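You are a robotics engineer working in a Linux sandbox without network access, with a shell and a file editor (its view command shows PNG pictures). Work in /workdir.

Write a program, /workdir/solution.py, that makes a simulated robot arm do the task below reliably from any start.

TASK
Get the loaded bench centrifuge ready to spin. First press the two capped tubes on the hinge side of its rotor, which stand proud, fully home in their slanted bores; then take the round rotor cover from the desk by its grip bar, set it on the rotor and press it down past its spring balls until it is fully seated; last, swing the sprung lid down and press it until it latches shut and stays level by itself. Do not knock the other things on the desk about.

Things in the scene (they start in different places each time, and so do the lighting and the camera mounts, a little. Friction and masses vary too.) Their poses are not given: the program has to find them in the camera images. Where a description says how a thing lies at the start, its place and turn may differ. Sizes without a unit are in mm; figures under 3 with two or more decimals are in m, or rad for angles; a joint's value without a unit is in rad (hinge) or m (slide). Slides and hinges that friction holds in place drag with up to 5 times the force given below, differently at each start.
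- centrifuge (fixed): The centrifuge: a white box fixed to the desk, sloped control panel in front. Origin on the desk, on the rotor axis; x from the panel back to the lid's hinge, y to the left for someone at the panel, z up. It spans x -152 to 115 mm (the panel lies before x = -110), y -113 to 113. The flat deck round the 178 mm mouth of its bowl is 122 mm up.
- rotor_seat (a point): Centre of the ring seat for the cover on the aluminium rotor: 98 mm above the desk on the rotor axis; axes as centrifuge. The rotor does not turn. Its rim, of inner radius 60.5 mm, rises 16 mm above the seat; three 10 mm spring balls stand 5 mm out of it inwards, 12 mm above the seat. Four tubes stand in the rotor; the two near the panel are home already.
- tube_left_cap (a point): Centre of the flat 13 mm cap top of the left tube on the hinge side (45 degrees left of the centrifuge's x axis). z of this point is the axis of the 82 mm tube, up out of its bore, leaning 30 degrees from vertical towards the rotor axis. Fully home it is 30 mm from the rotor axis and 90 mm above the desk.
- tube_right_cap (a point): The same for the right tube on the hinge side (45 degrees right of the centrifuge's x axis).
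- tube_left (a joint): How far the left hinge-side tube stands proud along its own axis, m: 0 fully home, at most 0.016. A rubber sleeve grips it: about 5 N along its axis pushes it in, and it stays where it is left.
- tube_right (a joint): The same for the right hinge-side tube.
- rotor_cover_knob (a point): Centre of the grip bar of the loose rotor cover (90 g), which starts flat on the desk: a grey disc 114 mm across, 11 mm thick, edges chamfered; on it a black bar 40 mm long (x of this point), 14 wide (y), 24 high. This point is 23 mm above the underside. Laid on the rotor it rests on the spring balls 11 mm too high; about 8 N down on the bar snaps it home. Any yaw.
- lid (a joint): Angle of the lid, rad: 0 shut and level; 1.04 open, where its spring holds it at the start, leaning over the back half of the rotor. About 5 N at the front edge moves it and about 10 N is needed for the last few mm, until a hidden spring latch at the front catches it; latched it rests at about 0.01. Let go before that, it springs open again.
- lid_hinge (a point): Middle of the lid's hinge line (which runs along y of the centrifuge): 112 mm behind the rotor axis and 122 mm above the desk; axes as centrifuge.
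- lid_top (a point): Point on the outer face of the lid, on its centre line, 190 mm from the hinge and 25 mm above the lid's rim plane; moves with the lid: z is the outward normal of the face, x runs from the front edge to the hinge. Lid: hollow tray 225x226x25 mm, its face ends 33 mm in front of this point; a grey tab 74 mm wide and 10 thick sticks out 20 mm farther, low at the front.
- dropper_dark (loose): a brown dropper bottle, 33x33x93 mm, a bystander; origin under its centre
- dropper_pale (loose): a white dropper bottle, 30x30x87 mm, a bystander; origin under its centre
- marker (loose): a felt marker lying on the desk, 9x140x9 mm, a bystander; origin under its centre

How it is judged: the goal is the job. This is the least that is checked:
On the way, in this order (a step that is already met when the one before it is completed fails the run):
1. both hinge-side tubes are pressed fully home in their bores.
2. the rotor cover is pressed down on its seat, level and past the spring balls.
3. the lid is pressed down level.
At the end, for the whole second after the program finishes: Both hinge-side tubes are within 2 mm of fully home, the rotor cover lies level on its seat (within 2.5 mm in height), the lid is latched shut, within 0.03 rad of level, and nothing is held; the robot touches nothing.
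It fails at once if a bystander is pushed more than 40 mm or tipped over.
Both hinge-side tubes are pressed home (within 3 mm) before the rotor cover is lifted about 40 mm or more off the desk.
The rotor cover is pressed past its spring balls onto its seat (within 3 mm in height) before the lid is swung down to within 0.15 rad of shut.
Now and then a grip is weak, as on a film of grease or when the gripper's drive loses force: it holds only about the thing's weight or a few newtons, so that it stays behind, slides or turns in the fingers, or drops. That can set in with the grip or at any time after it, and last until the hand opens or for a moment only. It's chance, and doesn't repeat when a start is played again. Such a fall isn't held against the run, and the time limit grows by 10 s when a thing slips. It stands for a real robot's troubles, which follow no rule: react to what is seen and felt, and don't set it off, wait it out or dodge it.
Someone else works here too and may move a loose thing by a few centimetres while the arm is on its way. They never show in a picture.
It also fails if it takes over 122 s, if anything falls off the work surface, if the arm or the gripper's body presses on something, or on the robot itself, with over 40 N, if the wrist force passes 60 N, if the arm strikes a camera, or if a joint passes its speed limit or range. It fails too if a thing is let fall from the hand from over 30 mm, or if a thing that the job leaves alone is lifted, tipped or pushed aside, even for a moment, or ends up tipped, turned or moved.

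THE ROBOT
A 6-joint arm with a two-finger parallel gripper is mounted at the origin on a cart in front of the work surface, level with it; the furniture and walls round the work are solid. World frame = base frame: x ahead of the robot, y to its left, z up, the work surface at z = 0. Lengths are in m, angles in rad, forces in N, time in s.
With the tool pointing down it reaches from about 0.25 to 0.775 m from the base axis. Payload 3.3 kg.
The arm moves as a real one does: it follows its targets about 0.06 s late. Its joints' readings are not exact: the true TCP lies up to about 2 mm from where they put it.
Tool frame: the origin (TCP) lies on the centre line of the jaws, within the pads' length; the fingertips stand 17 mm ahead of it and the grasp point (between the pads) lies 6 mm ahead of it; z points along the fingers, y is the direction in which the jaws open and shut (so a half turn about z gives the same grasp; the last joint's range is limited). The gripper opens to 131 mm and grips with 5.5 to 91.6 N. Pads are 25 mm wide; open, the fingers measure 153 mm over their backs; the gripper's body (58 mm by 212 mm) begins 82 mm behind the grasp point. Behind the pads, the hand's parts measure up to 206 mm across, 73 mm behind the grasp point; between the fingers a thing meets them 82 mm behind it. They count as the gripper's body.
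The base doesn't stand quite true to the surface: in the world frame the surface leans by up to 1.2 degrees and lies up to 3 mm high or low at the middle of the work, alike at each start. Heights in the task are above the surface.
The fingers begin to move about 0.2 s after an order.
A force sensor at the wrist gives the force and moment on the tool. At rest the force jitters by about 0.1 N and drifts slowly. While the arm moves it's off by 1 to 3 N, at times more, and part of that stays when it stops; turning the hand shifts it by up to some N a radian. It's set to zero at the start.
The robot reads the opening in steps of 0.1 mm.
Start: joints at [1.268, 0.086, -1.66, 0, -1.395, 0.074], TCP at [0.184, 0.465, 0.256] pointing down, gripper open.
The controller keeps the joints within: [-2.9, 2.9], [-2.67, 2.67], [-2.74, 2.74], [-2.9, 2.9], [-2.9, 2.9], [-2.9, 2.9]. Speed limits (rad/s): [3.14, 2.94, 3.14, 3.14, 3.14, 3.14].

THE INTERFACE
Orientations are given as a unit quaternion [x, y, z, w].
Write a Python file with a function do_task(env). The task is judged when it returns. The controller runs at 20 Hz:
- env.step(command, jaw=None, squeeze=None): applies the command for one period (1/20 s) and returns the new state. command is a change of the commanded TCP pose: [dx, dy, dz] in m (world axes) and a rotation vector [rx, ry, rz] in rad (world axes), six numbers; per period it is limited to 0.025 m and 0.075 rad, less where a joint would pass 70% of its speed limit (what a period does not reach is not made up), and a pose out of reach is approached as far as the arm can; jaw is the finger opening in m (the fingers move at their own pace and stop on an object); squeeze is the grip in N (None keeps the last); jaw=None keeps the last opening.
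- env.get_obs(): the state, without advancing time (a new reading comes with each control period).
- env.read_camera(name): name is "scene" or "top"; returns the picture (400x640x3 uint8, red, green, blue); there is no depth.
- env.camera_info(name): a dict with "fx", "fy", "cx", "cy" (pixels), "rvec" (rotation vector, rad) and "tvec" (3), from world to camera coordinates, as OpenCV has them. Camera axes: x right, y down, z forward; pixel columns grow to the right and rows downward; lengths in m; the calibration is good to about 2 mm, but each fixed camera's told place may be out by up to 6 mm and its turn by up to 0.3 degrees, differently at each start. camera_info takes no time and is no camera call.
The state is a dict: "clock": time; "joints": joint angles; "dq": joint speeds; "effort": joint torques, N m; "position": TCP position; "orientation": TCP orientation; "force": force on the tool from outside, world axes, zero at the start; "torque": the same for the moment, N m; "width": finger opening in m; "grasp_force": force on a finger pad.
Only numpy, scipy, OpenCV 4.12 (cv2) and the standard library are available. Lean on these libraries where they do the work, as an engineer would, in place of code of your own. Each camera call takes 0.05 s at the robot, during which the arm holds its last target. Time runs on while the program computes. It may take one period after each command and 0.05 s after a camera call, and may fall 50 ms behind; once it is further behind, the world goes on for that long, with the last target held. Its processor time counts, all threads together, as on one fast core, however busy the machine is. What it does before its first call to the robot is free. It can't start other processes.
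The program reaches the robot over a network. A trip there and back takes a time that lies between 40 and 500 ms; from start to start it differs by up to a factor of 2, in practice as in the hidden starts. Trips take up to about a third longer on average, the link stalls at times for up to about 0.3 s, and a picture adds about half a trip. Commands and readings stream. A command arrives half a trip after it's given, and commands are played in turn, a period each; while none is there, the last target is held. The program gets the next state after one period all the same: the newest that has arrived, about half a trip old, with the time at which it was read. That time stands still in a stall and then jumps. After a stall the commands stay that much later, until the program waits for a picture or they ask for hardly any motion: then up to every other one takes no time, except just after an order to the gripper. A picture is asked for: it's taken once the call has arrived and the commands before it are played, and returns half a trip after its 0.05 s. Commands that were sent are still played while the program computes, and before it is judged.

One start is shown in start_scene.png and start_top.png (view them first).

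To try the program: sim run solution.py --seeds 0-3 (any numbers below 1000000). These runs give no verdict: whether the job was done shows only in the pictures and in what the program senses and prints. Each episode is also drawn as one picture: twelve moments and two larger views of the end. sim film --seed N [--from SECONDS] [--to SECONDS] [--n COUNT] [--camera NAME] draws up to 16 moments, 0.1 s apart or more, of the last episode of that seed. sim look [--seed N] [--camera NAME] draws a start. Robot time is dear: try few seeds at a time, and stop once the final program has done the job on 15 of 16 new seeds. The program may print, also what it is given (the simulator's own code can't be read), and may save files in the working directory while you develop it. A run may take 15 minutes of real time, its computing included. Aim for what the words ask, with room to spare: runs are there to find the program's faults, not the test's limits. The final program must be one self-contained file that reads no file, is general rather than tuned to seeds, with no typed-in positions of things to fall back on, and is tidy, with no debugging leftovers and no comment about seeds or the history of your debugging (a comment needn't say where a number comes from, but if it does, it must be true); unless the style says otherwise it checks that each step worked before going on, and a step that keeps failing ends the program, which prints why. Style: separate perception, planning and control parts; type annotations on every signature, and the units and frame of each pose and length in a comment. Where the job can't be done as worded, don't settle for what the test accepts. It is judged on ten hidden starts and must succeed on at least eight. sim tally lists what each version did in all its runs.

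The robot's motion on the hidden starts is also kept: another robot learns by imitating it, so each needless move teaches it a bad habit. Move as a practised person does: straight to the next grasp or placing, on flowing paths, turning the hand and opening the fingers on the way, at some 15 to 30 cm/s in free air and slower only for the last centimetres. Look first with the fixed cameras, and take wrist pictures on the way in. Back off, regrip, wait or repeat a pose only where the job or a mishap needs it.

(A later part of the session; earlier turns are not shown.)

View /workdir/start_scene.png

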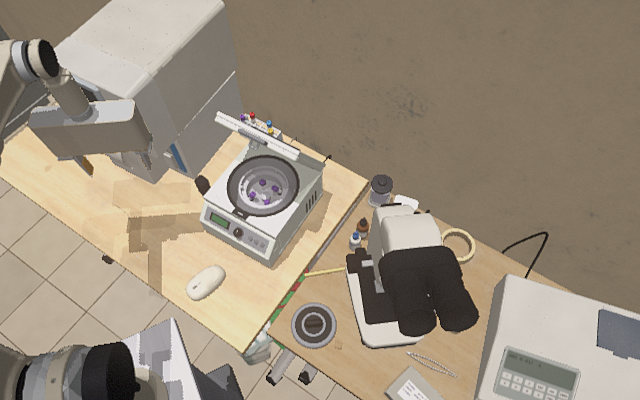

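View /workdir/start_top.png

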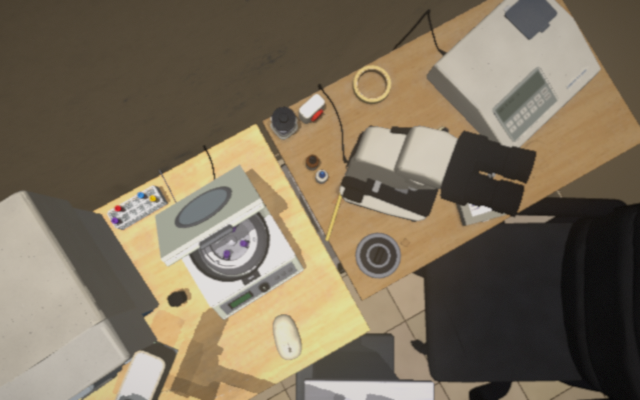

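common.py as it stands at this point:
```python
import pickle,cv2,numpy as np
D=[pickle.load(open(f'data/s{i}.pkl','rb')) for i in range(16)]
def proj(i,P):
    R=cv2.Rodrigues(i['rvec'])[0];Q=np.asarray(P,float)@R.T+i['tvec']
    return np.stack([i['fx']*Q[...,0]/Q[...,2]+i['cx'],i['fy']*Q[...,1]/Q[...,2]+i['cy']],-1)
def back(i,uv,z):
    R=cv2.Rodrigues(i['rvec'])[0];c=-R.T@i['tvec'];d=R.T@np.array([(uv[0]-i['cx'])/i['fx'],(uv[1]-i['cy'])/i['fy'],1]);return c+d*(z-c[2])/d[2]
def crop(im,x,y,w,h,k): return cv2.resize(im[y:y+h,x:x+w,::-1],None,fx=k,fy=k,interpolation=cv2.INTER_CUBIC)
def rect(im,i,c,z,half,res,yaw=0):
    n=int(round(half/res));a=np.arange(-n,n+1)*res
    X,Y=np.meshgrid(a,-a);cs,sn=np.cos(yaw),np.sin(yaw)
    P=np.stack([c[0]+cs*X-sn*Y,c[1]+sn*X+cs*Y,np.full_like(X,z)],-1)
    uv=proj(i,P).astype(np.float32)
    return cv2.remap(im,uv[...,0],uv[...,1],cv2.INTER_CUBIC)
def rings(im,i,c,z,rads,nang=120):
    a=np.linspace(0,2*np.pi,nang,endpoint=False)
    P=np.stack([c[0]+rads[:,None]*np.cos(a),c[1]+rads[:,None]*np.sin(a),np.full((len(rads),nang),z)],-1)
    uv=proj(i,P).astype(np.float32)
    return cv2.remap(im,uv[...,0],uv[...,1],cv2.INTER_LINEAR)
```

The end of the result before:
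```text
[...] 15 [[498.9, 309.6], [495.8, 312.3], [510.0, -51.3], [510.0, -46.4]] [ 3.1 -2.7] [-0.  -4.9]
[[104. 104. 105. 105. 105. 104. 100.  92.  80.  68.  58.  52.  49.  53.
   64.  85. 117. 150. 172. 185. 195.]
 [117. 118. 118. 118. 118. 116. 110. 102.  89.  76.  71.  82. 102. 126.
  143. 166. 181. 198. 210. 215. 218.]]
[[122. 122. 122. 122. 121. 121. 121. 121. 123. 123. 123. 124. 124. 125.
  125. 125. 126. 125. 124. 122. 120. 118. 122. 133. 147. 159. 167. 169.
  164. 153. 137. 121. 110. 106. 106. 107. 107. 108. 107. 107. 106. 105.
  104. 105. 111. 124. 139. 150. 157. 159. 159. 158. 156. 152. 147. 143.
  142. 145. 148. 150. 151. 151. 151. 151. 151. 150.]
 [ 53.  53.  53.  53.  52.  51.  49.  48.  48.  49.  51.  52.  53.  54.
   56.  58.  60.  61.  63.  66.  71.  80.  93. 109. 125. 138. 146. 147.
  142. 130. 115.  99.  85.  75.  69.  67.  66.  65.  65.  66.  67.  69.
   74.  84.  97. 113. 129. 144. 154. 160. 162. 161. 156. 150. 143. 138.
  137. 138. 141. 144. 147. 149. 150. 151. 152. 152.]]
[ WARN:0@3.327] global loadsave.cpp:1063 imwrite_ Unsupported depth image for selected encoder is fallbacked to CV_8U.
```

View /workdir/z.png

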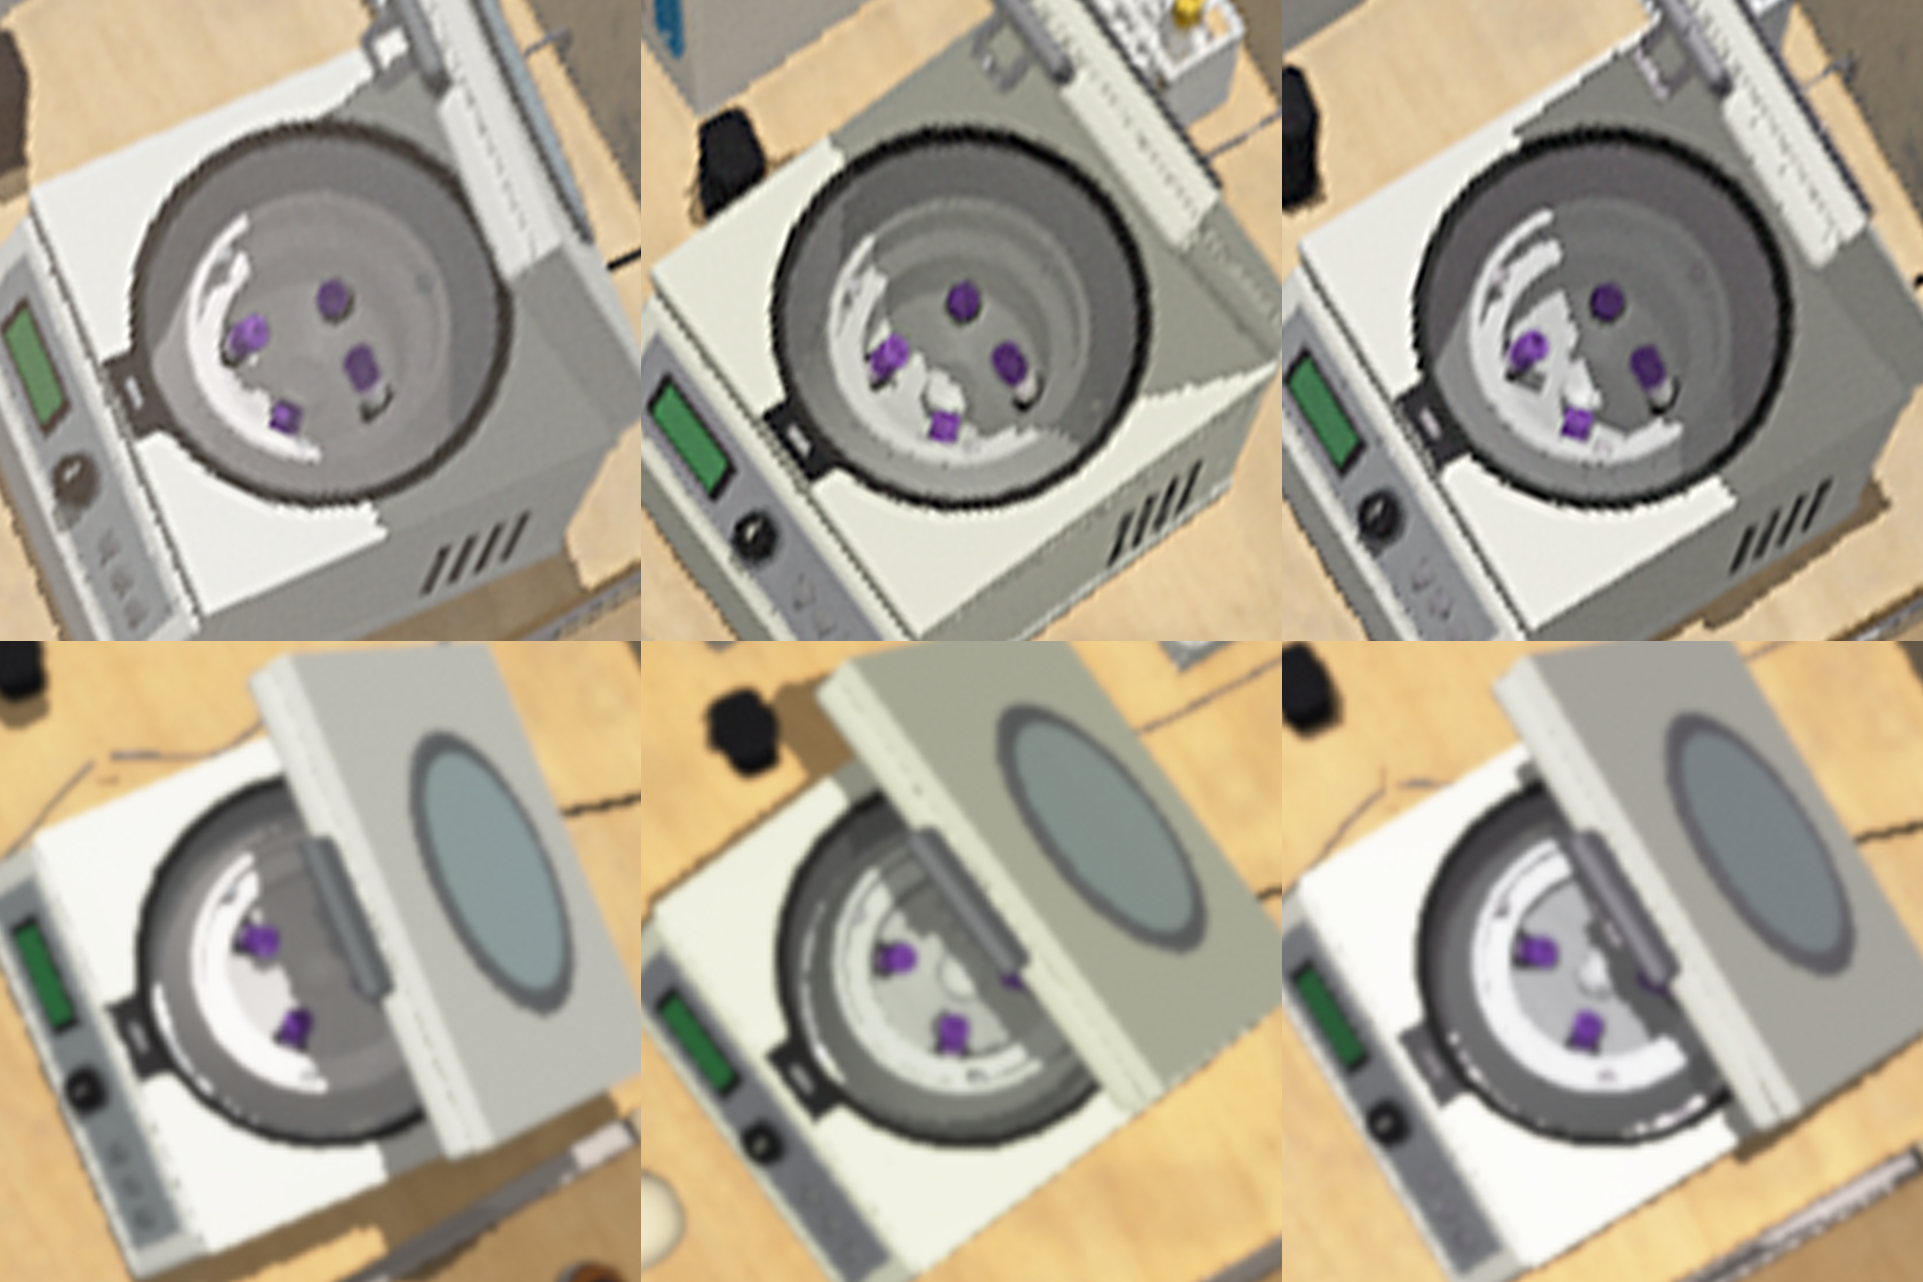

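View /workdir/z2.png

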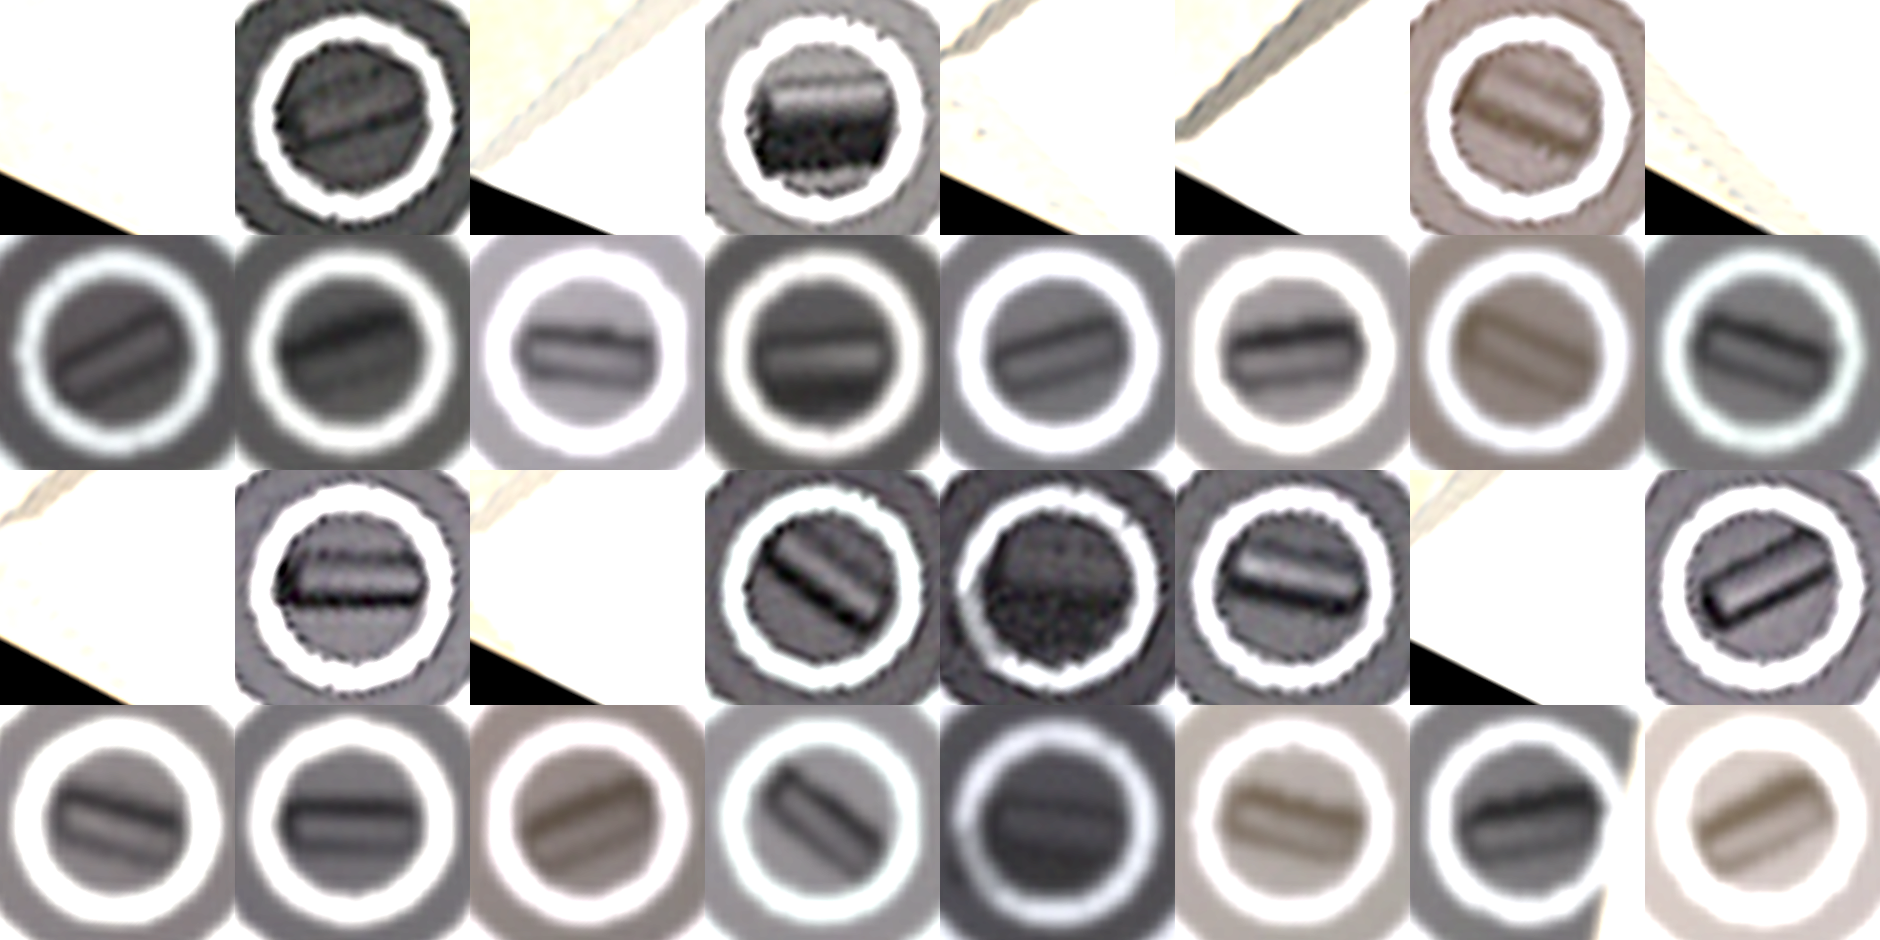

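```bash
cd /workdir; cat > p2.py <<'E'
from common import *
C=np.load('c.npy')
def blobs(mask,w):
    n,l,st,ce=cv2.connectedComponentsWithStats(mask.astype('u1'))
    o=[]
    for k in range(1,n):
        m=cv2.dilate((l==k).astype('u1'),np.ones((3,3)))>0;ys,xs=np.nonzero(m);ww=np.clip(w[m],0,None)
        o.append((st[k,4],np.array([xs@ww,ys@ww])/ww.sum()))
    return o
def tri(d,uvs,offs):
    A=np.zeros((3,3));b=np.zeros(3)
    for n,uv,of in zip(('scene','top'),uvs,offs):
        p=back(d[n+'_info'],uv,0)+of;q=back(d[n+'_info'],uv,1)+of;v=(q-p)/np.linalg.norm(q-p);M=np.eye(3)-np.outer(v,v);A+=M;b+=M@p
    return np.linalg.solve(A,b)
ims=[]
for s,d in enumerate(D):
    G=[];P=[]
    for k,n in enumerate(('scene','top')):
        im=d[n][0].astype('f4');i=d[n+'_info']
        gr=im[...,1]-np.maximum(im[...,0],im[...,2]);pu=np.minimum(im[...,0],im[...,2])-im[...,1]
        G.append(max([b for b in blobs(gr>15,gr) if np.linalg.norm(back(i,b[1],.1)[:2]-C[s,k])<.16],key=lambda b:b[0])[1])
        P.append([b[1] for b in blobs(pu>12,pu-4) if b[0]>5 and np.linalg.norm(back(i,b[1],.09)[:2]-C[s,k])<.05])
    g=tri(d,G,[-np.r_[C[s,k],0] for k in(0,1)])
    q=np.array([back(d['top_info'],p,.086)[:2]-C[s,1] for p in P[1]]);q=q[np.argsort(q[:,0]+.5*q[:,1])[:2]];q=q[np.argsort(q[:,1])]
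    v=q[1]-q[0];yaw=np.arctan2(-v[0],v[1]);R=np.array([[np.cos(yaw),np.sin(yaw)],[-np.sin(yaw),np.cos(yaw)]])
    qs=np.array([R@(back(d['scene_info'],p,.086)[:2]-C[s,0]) for p in P[0]]);qs=qs[np.argsort(np.arctan2(qs[:,1],qs[:,0]))]
    print(s,round(np.degrees(yaw),1),(R@g[:2]*1e3).round(1),round(g[2]*1e3,1),(q@R.T*1e3).round(1).tolist(),(qs*1e3).round(1).tolist())
    ims.append([rect(d[n][0],d[n+'_info'],C[s,k],z,.16,.0004,yaw).astype('f4') for k,n,z in ((0,'scene',.122),(1,'top',.122),(1,'top',.1))])
m=np.mean(ims,0);cv2.imwrite('z.png',np.hstack(m[:2])[...,::-1].astype('u1'))
E
python3 p2.py
```

View /workdir/z.png

```text
0 21.6 [-132.9   48.5] 89.3 [[-21.9, -23.7], [-21.9, 24.1]] [[-22.4, -20.8], [24.4, -11.6], [23.6, 28.1], [-23.0, 26.2]]
1 36.0 [-131.9   50.7] 84.2 [[-22.1, -23.4], [-22.1, 24.2]] [[-22.8, -22.5], [23.5, -15.6], [23.3, 24.5], [-24.0, 23.9]]
2 31.6 [-131.1   52.2] 84.5 [[-22.0, -22.3], [-22.0, 24.4]] [[-22.7, -21.8], [23.4, -16.6], [23.4, 23.5], [-23.9, 23.9]]
3 25.0 [-130.8   53.3] 87.3 [[-22.4, -22.7], [-22.4, 26.8]] [[-22.5, -21.5], [23.8, -13.9], [24.6, 26.0], [-22.7, 26.4]]
4 24.1 [-130.6   52.1] 85.9 [[-22.3, -22.1], [-22.3, 25.2]] [[-21.6, -21.2], [24.9, -14.9], [25.2, 25.5], [-22.4, 25.1]]
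5 26.7 [-132.3   51.1] 85.1 [[-22.7, -23.2], [-22.7, 24.2]] [[-23.2, -22.1], [23.4, -14.6], [22.9, 24.8], [-24.3, 24.1]]
6 28.4 [-131.1   51.2] 85.6 [[-21.3, -22.8], [-21.3, 24.2]] [[-21.4, -22.7], [24.6, -15.1], [24.8, 24.5], [-22.6, 23.6]]
7 26.2 [-131.5   51.3] 88.2 [[-21.6, -22.4], [-21.6, 24.7]] [[-22.2, -21.0], [23.6, -13.2], [23.8, 25.6], [-23.3, 25.2]]
8 34.3 [-130.9   52. ] 84.4 [[-21.5, -22.3], [-21.5, 25.0]] [[-21.3, -21.2], [24.7, -15.8], [25.0, 24.2], [-22.8, 24.4]]
9 34.0 [-131.8   51.9] 84.9 [[-22.0, -22.9], [-22.0, 24.4]] [[-23.3, -21.6], [24.0, -13.0], [24.3, 25.4], [-24.4, 24.9]]
10 24.7 [-132.3   50. ] 89.7 [[-22.2, -22.9], [-22.2, 24.5]] [[-21.8, -21.3], [24.6, -15.5], [24.9, 25.9], [-23.3, 25.1]]
11 25.0 [-130.    51.7] 72.5 [[-22.2, -23.3], [-22.2, 24.4]] [[-21.4, -22.6], [24.2, -16.0], [24.3, 24.4], [-22.1, 23.8]]
12 23.6 [-130.5   52.4] 85.2 [[-21.9, -22.4], [-21.9, 25.2]] [[-22.3, -22.8], [23.4, -13.8], [23.8, 24.0], [-23.2, 23.6]]
13 26.7 [-131.8   51.9] 86.7 [[-21.9, -23.1], [-21.9, 24.7]] [[-22.6, -21.4], [23.1, -12.3], [22.7, 25.4], [-24.4, 24.9]]
14 35.5 [-131.8   51.1] 88.9 [[-22.3, -23.1], [-22.3, 24.5]] [[-21.6, -21.3], [25.6, -14.0], [26.2, 25.6], [-22.8, 25.2]]
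15 23.4 [-131.9   50.9] 87.7 [[-21.2, -22.3], [-21.2, 24.3]] [[-22.3, -22.0], [23.3, -16.2], [23.1, 24.4], [-23.1, 24.2]]
```

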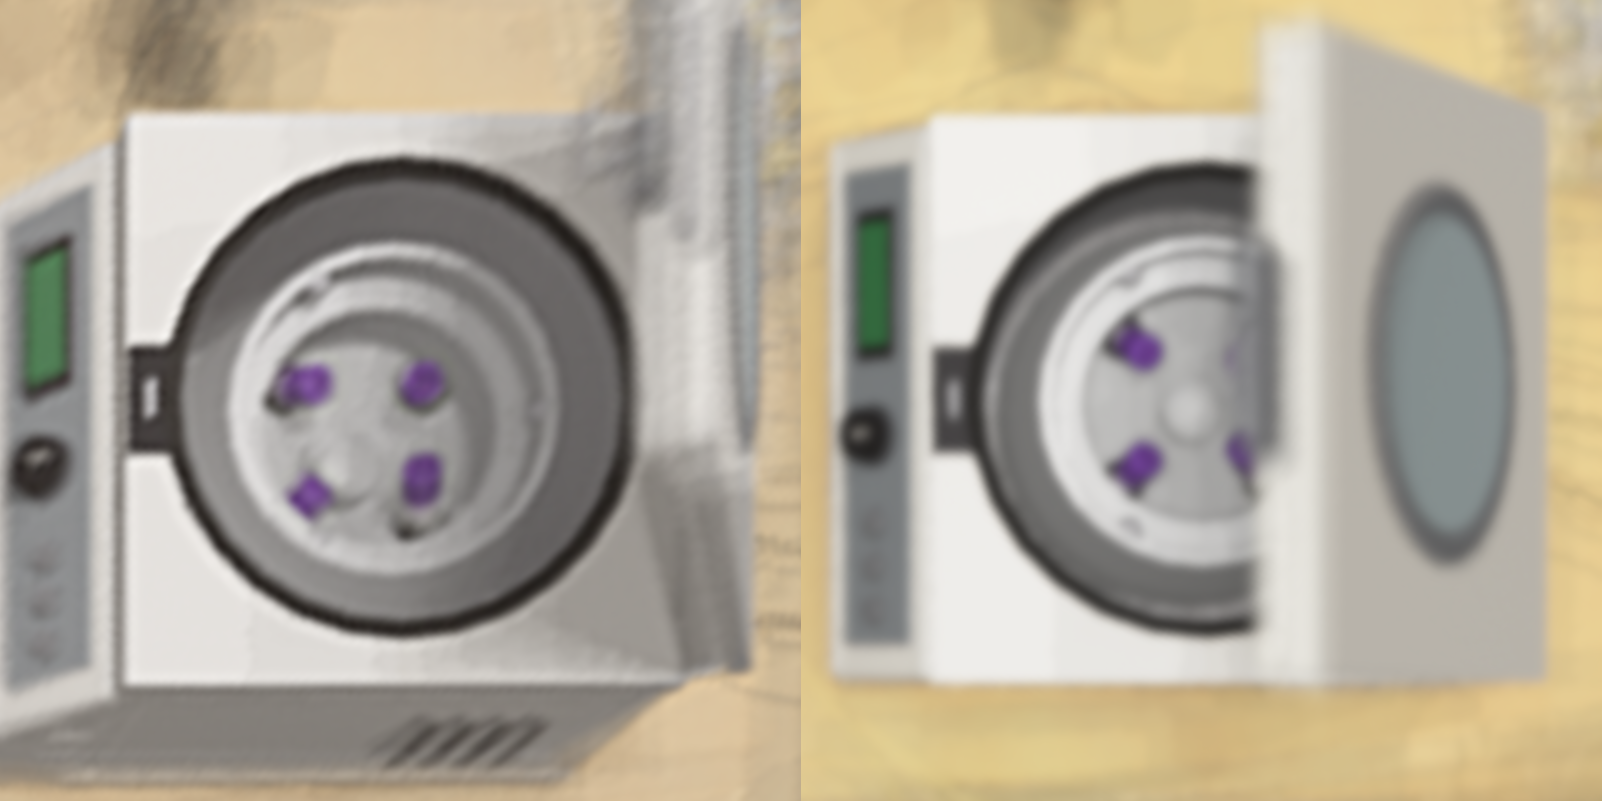

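```bash
cd /workdir; cat > part0.py <<'E'
"""Close a loaded bench centrifuge: press two tubes home, seat the rotor cover, latch the lid.

Units are m, rad, N and s. The frames are:
  world       the robot's base frame, z up;
  centrifuge  origin on the desk on the rotor axis, x from the panel to the hinge, z up;
  cover       origin under the cover's centre, x along its grip bar, z up;
  tool        origin at the TCP, z along the fingers, y the direction the jaws move in.
"""
from __future__ import annotations

from collections import deque
from dataclasses import dataclass
from typing import Any, Callable, Sequence

import cv2
import numpy as np
from scipy.ndimage import convolve1d, gaussian_filter1d, map_coordinates
from scipy.optimize import least_squares
from scipy.spatial.transform import Rotation

Array = np.ndarray
UP = np.array([0.0, 0.0, 1.0])

# The centrifuge (m, centrifuge frame).
DECK_Z = 0.122
GASKET_Z = 0.123                                # top of the dark ring round the bowl
GASKET_RADII = (0.088, 0.0955)
DISPLAY = np.array([-0.1315, 0.0505, 0.086])    # middle of the green display
SEAT_Z = 0.098
RIM_Z = 0.114
HINGE = np.array([0.112, 0.0, 0.122])
LID_THICKNESS = 0.025
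LID_OPEN = 1.04                                 # rad
TUBE_LEAN = np.radians(30.0)                    # rad from vertical
CAP_HOME_RADIUS, CAP_HOME_Z = 0.030, 0.090
TUBE_MAX_PROUD = 0.016

# The cover (m, cover frame).
COVER_RADIUS = 0.057
COVER_TOP = 0.011
BAR_TOP = 0.035
BAR_WIDTH = 0.014
COVER_EDGES = ((0.0232, 1), (0.0302, -1), (0.0452, 1))  # ring radius; +1 if lighter outside

# The hand (m, tool frame).
FINGERTIP = 0.017                               # how far the fingertips stand ahead of the TCP


class StepFailed(Exception):
    """A step of the job could not be done; the message says why."""


@dataclass(frozen=True)
class Placement:
    """An upright thing's frame: origin (m, world) and yaw (rad about world z)."""
    origin: Array
    yaw: float

    @property
    def rotation(self) -> Rotation:
        return Rotation.from_rotvec(self.yaw * UP)

    def point(self, local: Sequence[float] | Array) -> Array:
        """A point in the thing's frame (m) as a world point (m)."""
        return self.origin + self.rotation.apply(local)

    def local(self, point: Array) -> Array:
        """A world point (m) in the thing's frame (m)."""
        return self.rotation.inv().apply(point - self.origin)

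E
cat > part1.py <<'E'

# --------------------------------------------------------------------------------------
# Perception
# --------------------------------------------------------------------------------------

SEARCH_CENTRE = np.array([0.5, 0.0])    # m, world x y: the area searched is the arm's reach
SEARCH_HALF = (0.3, 0.6)                # m, half its size along world x and y
SEARCH_STEP = 0.0025                    # m per cell of the plan view that is searched


class View:
    """One picture with its calibration."""

    def __init__(self, image: Array, info: dict[str, Any]) -> None:
        self.colour = image.astype(np.float32)
        self.grey = cv2.cvtColor(self.colour, cv2.COLOR_RGB2GRAY)
        lens = np.array([[info["fx"], 0, info["cx"]], [0, info["fy"], info["cy"]], [0, 0, 1]])
        turn = cv2.Rodrigues(np.asarray(info["rvec"], float))[0]
        self.projection = lens @ np.column_stack([turn, info["tvec"]])
        self.eye = -turn.T @ np.asarray(info["tvec"])   # m, world

    def homography(self, z: float) -> Array:
        """The map from world x y (m) on the level plane at height z (m) to pixels."""
        return self.projection @ np.array([[1, 0, 0], [0, 1, 0], [0, 0, z], [0, 0, 1]])

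    def on_plane(self, pixel: Array, z: float) -> Array:
        """World x y (m) where a pixel's ray meets the level plane at height z (m)."""
        point = np.linalg.solve(self.homography(z), np.append(pixel, 1.0))
        return point[:2] / point[2]

    def sample(self, xy: Array, z: float) -> Array:
        """Grey values at world points x y (m, shape (..., 2)) at height z (m)."""
        pixels = cv2.perspectiveTransform(xy.reshape(-1, 1, 2), self.homography(z))[:, 0]
        values = map_coordinates(self.grey, pixels.T[::-1], order=1, mode="nearest")
        return values.reshape(xy.shape[:-1])

    def plan(self, corner: Array, size: tuple[int, int], z: float) -> Array:
        """Plan view of the plane at height z (m); cell [j, i] is world corner + (i, j) steps."""
        cells = np.array([[SEARCH_STEP, 0, corner[0]], [0, SEARCH_STEP, corner[1]], [0, 0, 1]])
        return cv2.warpPerspective(self.grey, self.homography(z) @ cells, size,
                                   flags=cv2.INTER_LINEAR | cv2.WARP_INVERSE_MAP,
                                   borderMode=cv2.BORDER_REPLICATE)


def match_rings(view: View, z: float, edges: Sequence[tuple[float, int]], centre: Array,
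                half: tuple[float, float]) -> Array:
    """World x y (m) of the best match to concentric edges at height z (m), centre +- half (m).

    Only the direction of the picture's gradients counts, so light and shade matter little.
    """
    reach = int(max(radius for radius, _ in edges) / SEARCH_STEP) + 2
    counts = (np.array(half) / SEARCH_STEP).astype(int) + reach
    corner = centre - counts * SEARCH_STEP
    plan = view.plan(corner, tuple(2 * counts + 1), z)
    slope_x, slope_y = cv2.Sobel(plan, -1, 1, 0), cv2.Sobel(plan, -1, 0, 1)
    strength = cv2.magnitude(slope_x, slope_y) + 40.0
    x, y = np.meshgrid(*[np.arange(-reach, reach + 1) * SEARCH_STEP] * 2)
    r = np.hypot(x, y) + 1e-9
    rings = sum(sign * np.exp(-((r - radius) / SEARCH_STEP) ** 2) for radius, sign in edges)
    score = sum(cv2.matchTemplate(slope / strength, (rings * along / r).astype(np.float32),
                                  cv2.TM_CCORR) for slope, along in ((slope_x, x), (slope_y, y)))
    return corner + (np.array(cv2.minMaxLoc(score)[3]) + reach) * SEARCH_STEP


def fit_rings(view: View, z: float, edges: Sequence[tuple[float, int]],
              centre: Array) -> tuple[Array, float]:
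    """Refine the world x y (m) of concentric edges at height z (m); also the share found."""
    angles = np.linspace(0, 2 * np.pi, 72, endpoint=False)
    rays = np.tile(np.column_stack([np.cos(angles), np.sin(angles)]), (len(edges), 1))
    radii, signs = np.repeat(np.array(edges), len(angles), axis=0).T
    offsets = np.linspace(-0.006, 0.006, 49)
    share = 0.0
    for _ in range(2):
        spokes = centre + rays[:, None] * (radii[:, None] + offsets)[..., None]
        rise = signs[:, None] * gaussian_filter1d(view.sample(spokes, z), 3.0, axis=1, order=1)
        peak = rise.argmax(axis=1)
        found = (rise.max(axis=1) > 1.0) & (np.abs(offsets[peak]) < 0.0045)
        if found.sum() < 12:
            return centre, 0.0
        points, expected = spokes[found, peak[found]], radii[found]
        fit = least_squares(
            lambda c: np.linalg.norm(points - c, axis=1) - expected, centre,
            loss="cauchy", f_scale=0.0007, xtol=1e-5)
        centre, share = fit.x, float(np.sum(np.abs(fit.fun) < 0.0012)) / len(rays)
    return centre, share


def find_display(view: View, axis: Array) -> Array | None:
    """World x y (m) of the green display that belongs to a rotor axis at world x y (m)."""
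    red, green, blue = cv2.split(view.colour)
    mask = (green - np.maximum(red, blue) > 12).astype(np.uint8)
    _, _, stats, pixels = cv2.connectedComponentsWithStats(mask)
    for index in np.argsort(-stats[1:, cv2.CC_STAT_AREA])[:8] + 1:
        place = view.on_plane(pixels[index], DISPLAY[2])
        if abs(np.linalg.norm(place - axis) - np.hypot(*DISPLAY[:2])) < 0.008:
            return place
    return None


def find_centrifuge(view: View, near: Array | None = None) -> Placement | None:
    """The centrifuge as one camera sees it; near is a rough world x y (m) of its axis."""
    edges = ((GASKET_RADII[0], -1), (GASKET_RADII[1], 1))
    centre, half = (SEARCH_CENTRE, SEARCH_HALF) if near is None else (near, (0.025, 0.025))
    axis, share = fit_rings(view, GASKET_Z, edges[1:],
                            match_rings(view, GASKET_Z, edges, centre, half))
    display = find_display(view, axis)
    if share < 0.3 or display is None:
        return None
    towards = display - axis
    yaw = np.angle(complex(*towards) / complex(*DISPLAY[:2]))
    return Placement(np.append(axis, 0.0), float(yaw))


def find_cover(view: View, base: float, centre: Array = SEARCH_CENTRE,
               half: tuple[float, float] = SEARCH_HALF) -> tuple[Array, float]:
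    """World x y (m) of a level cover whose underside is at height base (m); the share seen."""
    z = base + COVER_TOP
    return fit_rings(view, z, COVER_EDGES, match_rings(view, z, COVER_EDGES, centre, half))


def find_bar_yaw(views: Sequence[View], centres: Sequence[Array], base: float) -> float:
    """Yaw (rad, world, modulo pi) of the grip bar: the line along which its shading is even.

    centres are the cover's world x y (m) in each view, base the height (m) of its underside.
    """
    yaws = np.radians(np.arange(-90.0, 90.0, 1.0))
    along = np.column_stack([np.cos(yaws), np.sin(yaws)])[:, None, None]
    across = along[..., ::-1] * [-1, 1]
    u, v = np.meshgrid(np.linspace(-0.013, 0.013, 14), np.linspace(-0.013, 0.013, 27))
    grid = u[..., None] * along + v[..., None] * across
    score = np.zeros(len(yaws))
    for view, centre in zip(views, centres):
        stripes = view.sample(centre + grid, base + COVER_TOP).mean(axis=2)
        contrast = np.square(np.diff(stripes, axis=1)).sum(axis=1)
        score += contrast / contrast.max()
    return float(yaws[gaussian_filter1d(score, 3.0, mode="wrap").argmax()])

E
cat > t1.py <<'E'
from common import *
import time
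cv2.setNumThreads(1)
exec(open('part0.py').read()+open('part1.py').read())
A=[]
for s,d in enumerate(D):
    t=time.process_time()
    V=[View(d[n][0],d[n+'_info']) for n in('scene','top')]
    a=find_centrifuge(V[0]);b=find_centrifuge(V[1],a.origin[:2]);t1=time.process_time()
    c=[find_cover(v,0) for v in V];t2=time.process_time()
    y=[find_bar_yaw([v],[k[0]],0) for v,k in zip(V,c)]+[find_bar_yaw(V,[k[0] for k in c],0)]
    e=((GASKET_RADII[1],1),)
    print(s,(a.origin[:2]*1e3).round(1),((a.origin-b.origin)[:2]*1e3).round(1),np.degrees([a.yaw,b.yaw]).round(1),[round(fit_rings(v,GASKET_Z,e,p.origin[:2])[1],2) for v,p in zip(V,(a,b))],(c[1][0]*1e3).round(1),((c[0][0]-c[1][0])*1e3).round(1),round(c[0][1],2),round(c[1][1],2),np.degrees(y).round(),round(t1-t,3),round(t2-t1,3))
    A.append([rect(d[n][0],d[n+'_info'],p.origin,.122,.16,.0004,p.yaw).astype('f4') for n,p in (('scene',a),('top',b))])
m=np.hstack(np.mean(A,0))[...,::-1].astype('u1').copy()
for o in(0,801):
    cv2.rectangle(m,(o+400-275,400-282),(o+400+287,400+282),(0,0,255),1);cv2.circle(m,(o+400,400),239,(0,255,0),1)
cv2.imwrite('z.png',m)
E
python3 t1.py
```

View /workdir/z.png

```text
0 [505.7 306.6] [-6.7  2.8] [22.1 22.9] [0.5, 0.47] [486.  -51.8] [-6.7  0.3] 0.85 0.99 [26. 27. 27.] 0.029 0.019
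1 [463.7 339.7] [ 6.  -6.5] [36.2 36.5] [0.83, 0.49] [514.3  -2.8] [ 7.1 -8.6] 0.95 1.0 [19. 18. 19.] 0.021 0.017
2 [504.6 313.7] [0.  2.6] [31.2 31.4] [0.9, 0.5] [458.3 -28.3] [1.1 3. ] 0.94 0.94 [-7. -7. -7.] 0.019 0.017
3 [474.8 354. ] [-7.8  4.7] [23.9 24.4] [0.86, 0.51] [460.8 -59.6] [-6.8  3.3] 0.93 0.97 [3. 3. 3.] 0.019 0.017
4 [503.8 305.1] [-1.7 -0.8] [24.2 24.1] [0.68, 0.47] [504.8  12. ] [ 1.8 -4. ] 0.91 0.99 [19. 16. 17.] 0.019 0.017
5 [484.7 347.4] [-0.6 -1. ] [26.9 27. ] [0.82, 0.54] [454.2 -78.9] [ 3.1 -4.4] 0.94 0.98 [9. 8. 8.] 0.02 0.017
6 [468.2 345.9] [1.9 5.4] [28.  28.4] [0.68, 0.49] [504.8 -37.9] [2.  3.6] 0.94 0.99 [-24. -25. -24.] 0.021 0.017
7 [485.9 318.3] [-4.5  1.9] [25.7 26.4] [0.76, 0.5] [476.5 -16.8] [-7.  -0.1] 0.89 0.99 [-18. -18. -18.] 0.017 0.016
8 [497.2 322.8] [ 7.  -0.3] [34.2 34.3] [0.81, 0.54] [461.  -77.2] [ 7.9 -1.7] 0.95 1.0 [-15. -16. -16.] 0.017 0.016
9 [515.3 331.6] [-10.    4.6] [34.  34.1] [0.68, 0.53] [479.7 -79.5] [-9.  1.] 0.94 0.99 [ 0. -1. -1.] 0.019 0.016
10 [551.1 297.5] [2.6 3.9] [24.8 25.2] [0.67, 0.49] [500.9 -87.5] [ 2.2 -0.2] 0.95 0.96 [23. 22. 23.] 0.02 0.017
11 [511.7 321.6] [ 0.1 -8.1] [26.5 25.1] [0.71, 0.5] [501.6 -14.5] [ 1.6 -9.1] 0.98 0.97 [-36. -38. -37.] 0.02 0.018
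12 [465.1 316.6] [ 0.7 -1.5] [23.2 23.3] [0.81, 0.49] [449.4  -5.3] [ 1.4 -2.8] 0.94 0.99 [-8. -8. -8.] 0.021 0.018
13 [483.8 343.1] [-5.3 -0.7] [26.3 26.5] [0.75, 0.5] [459.4  -5.4] [-5.4 -2.3] 0.95 0.96 [-12. -15. -14.] 0.02 0.018
14 [502.2 343.4] [1.3 0.7] [35.4 35.6] [0.71, 0.51] [524.6 -62.8] [ 0.6 -2. ] 0.76 0.82 [11. 11. 11.] 0.018 0.018
15 [499.  309.7] [ 1.6 -3.9] [22.9 23.9] [0.78, 0.56] [509.8 -45.9] [ 0.  -5.5] 0.91 0.99 [27. 27. 27.] 0.022 0.018
```

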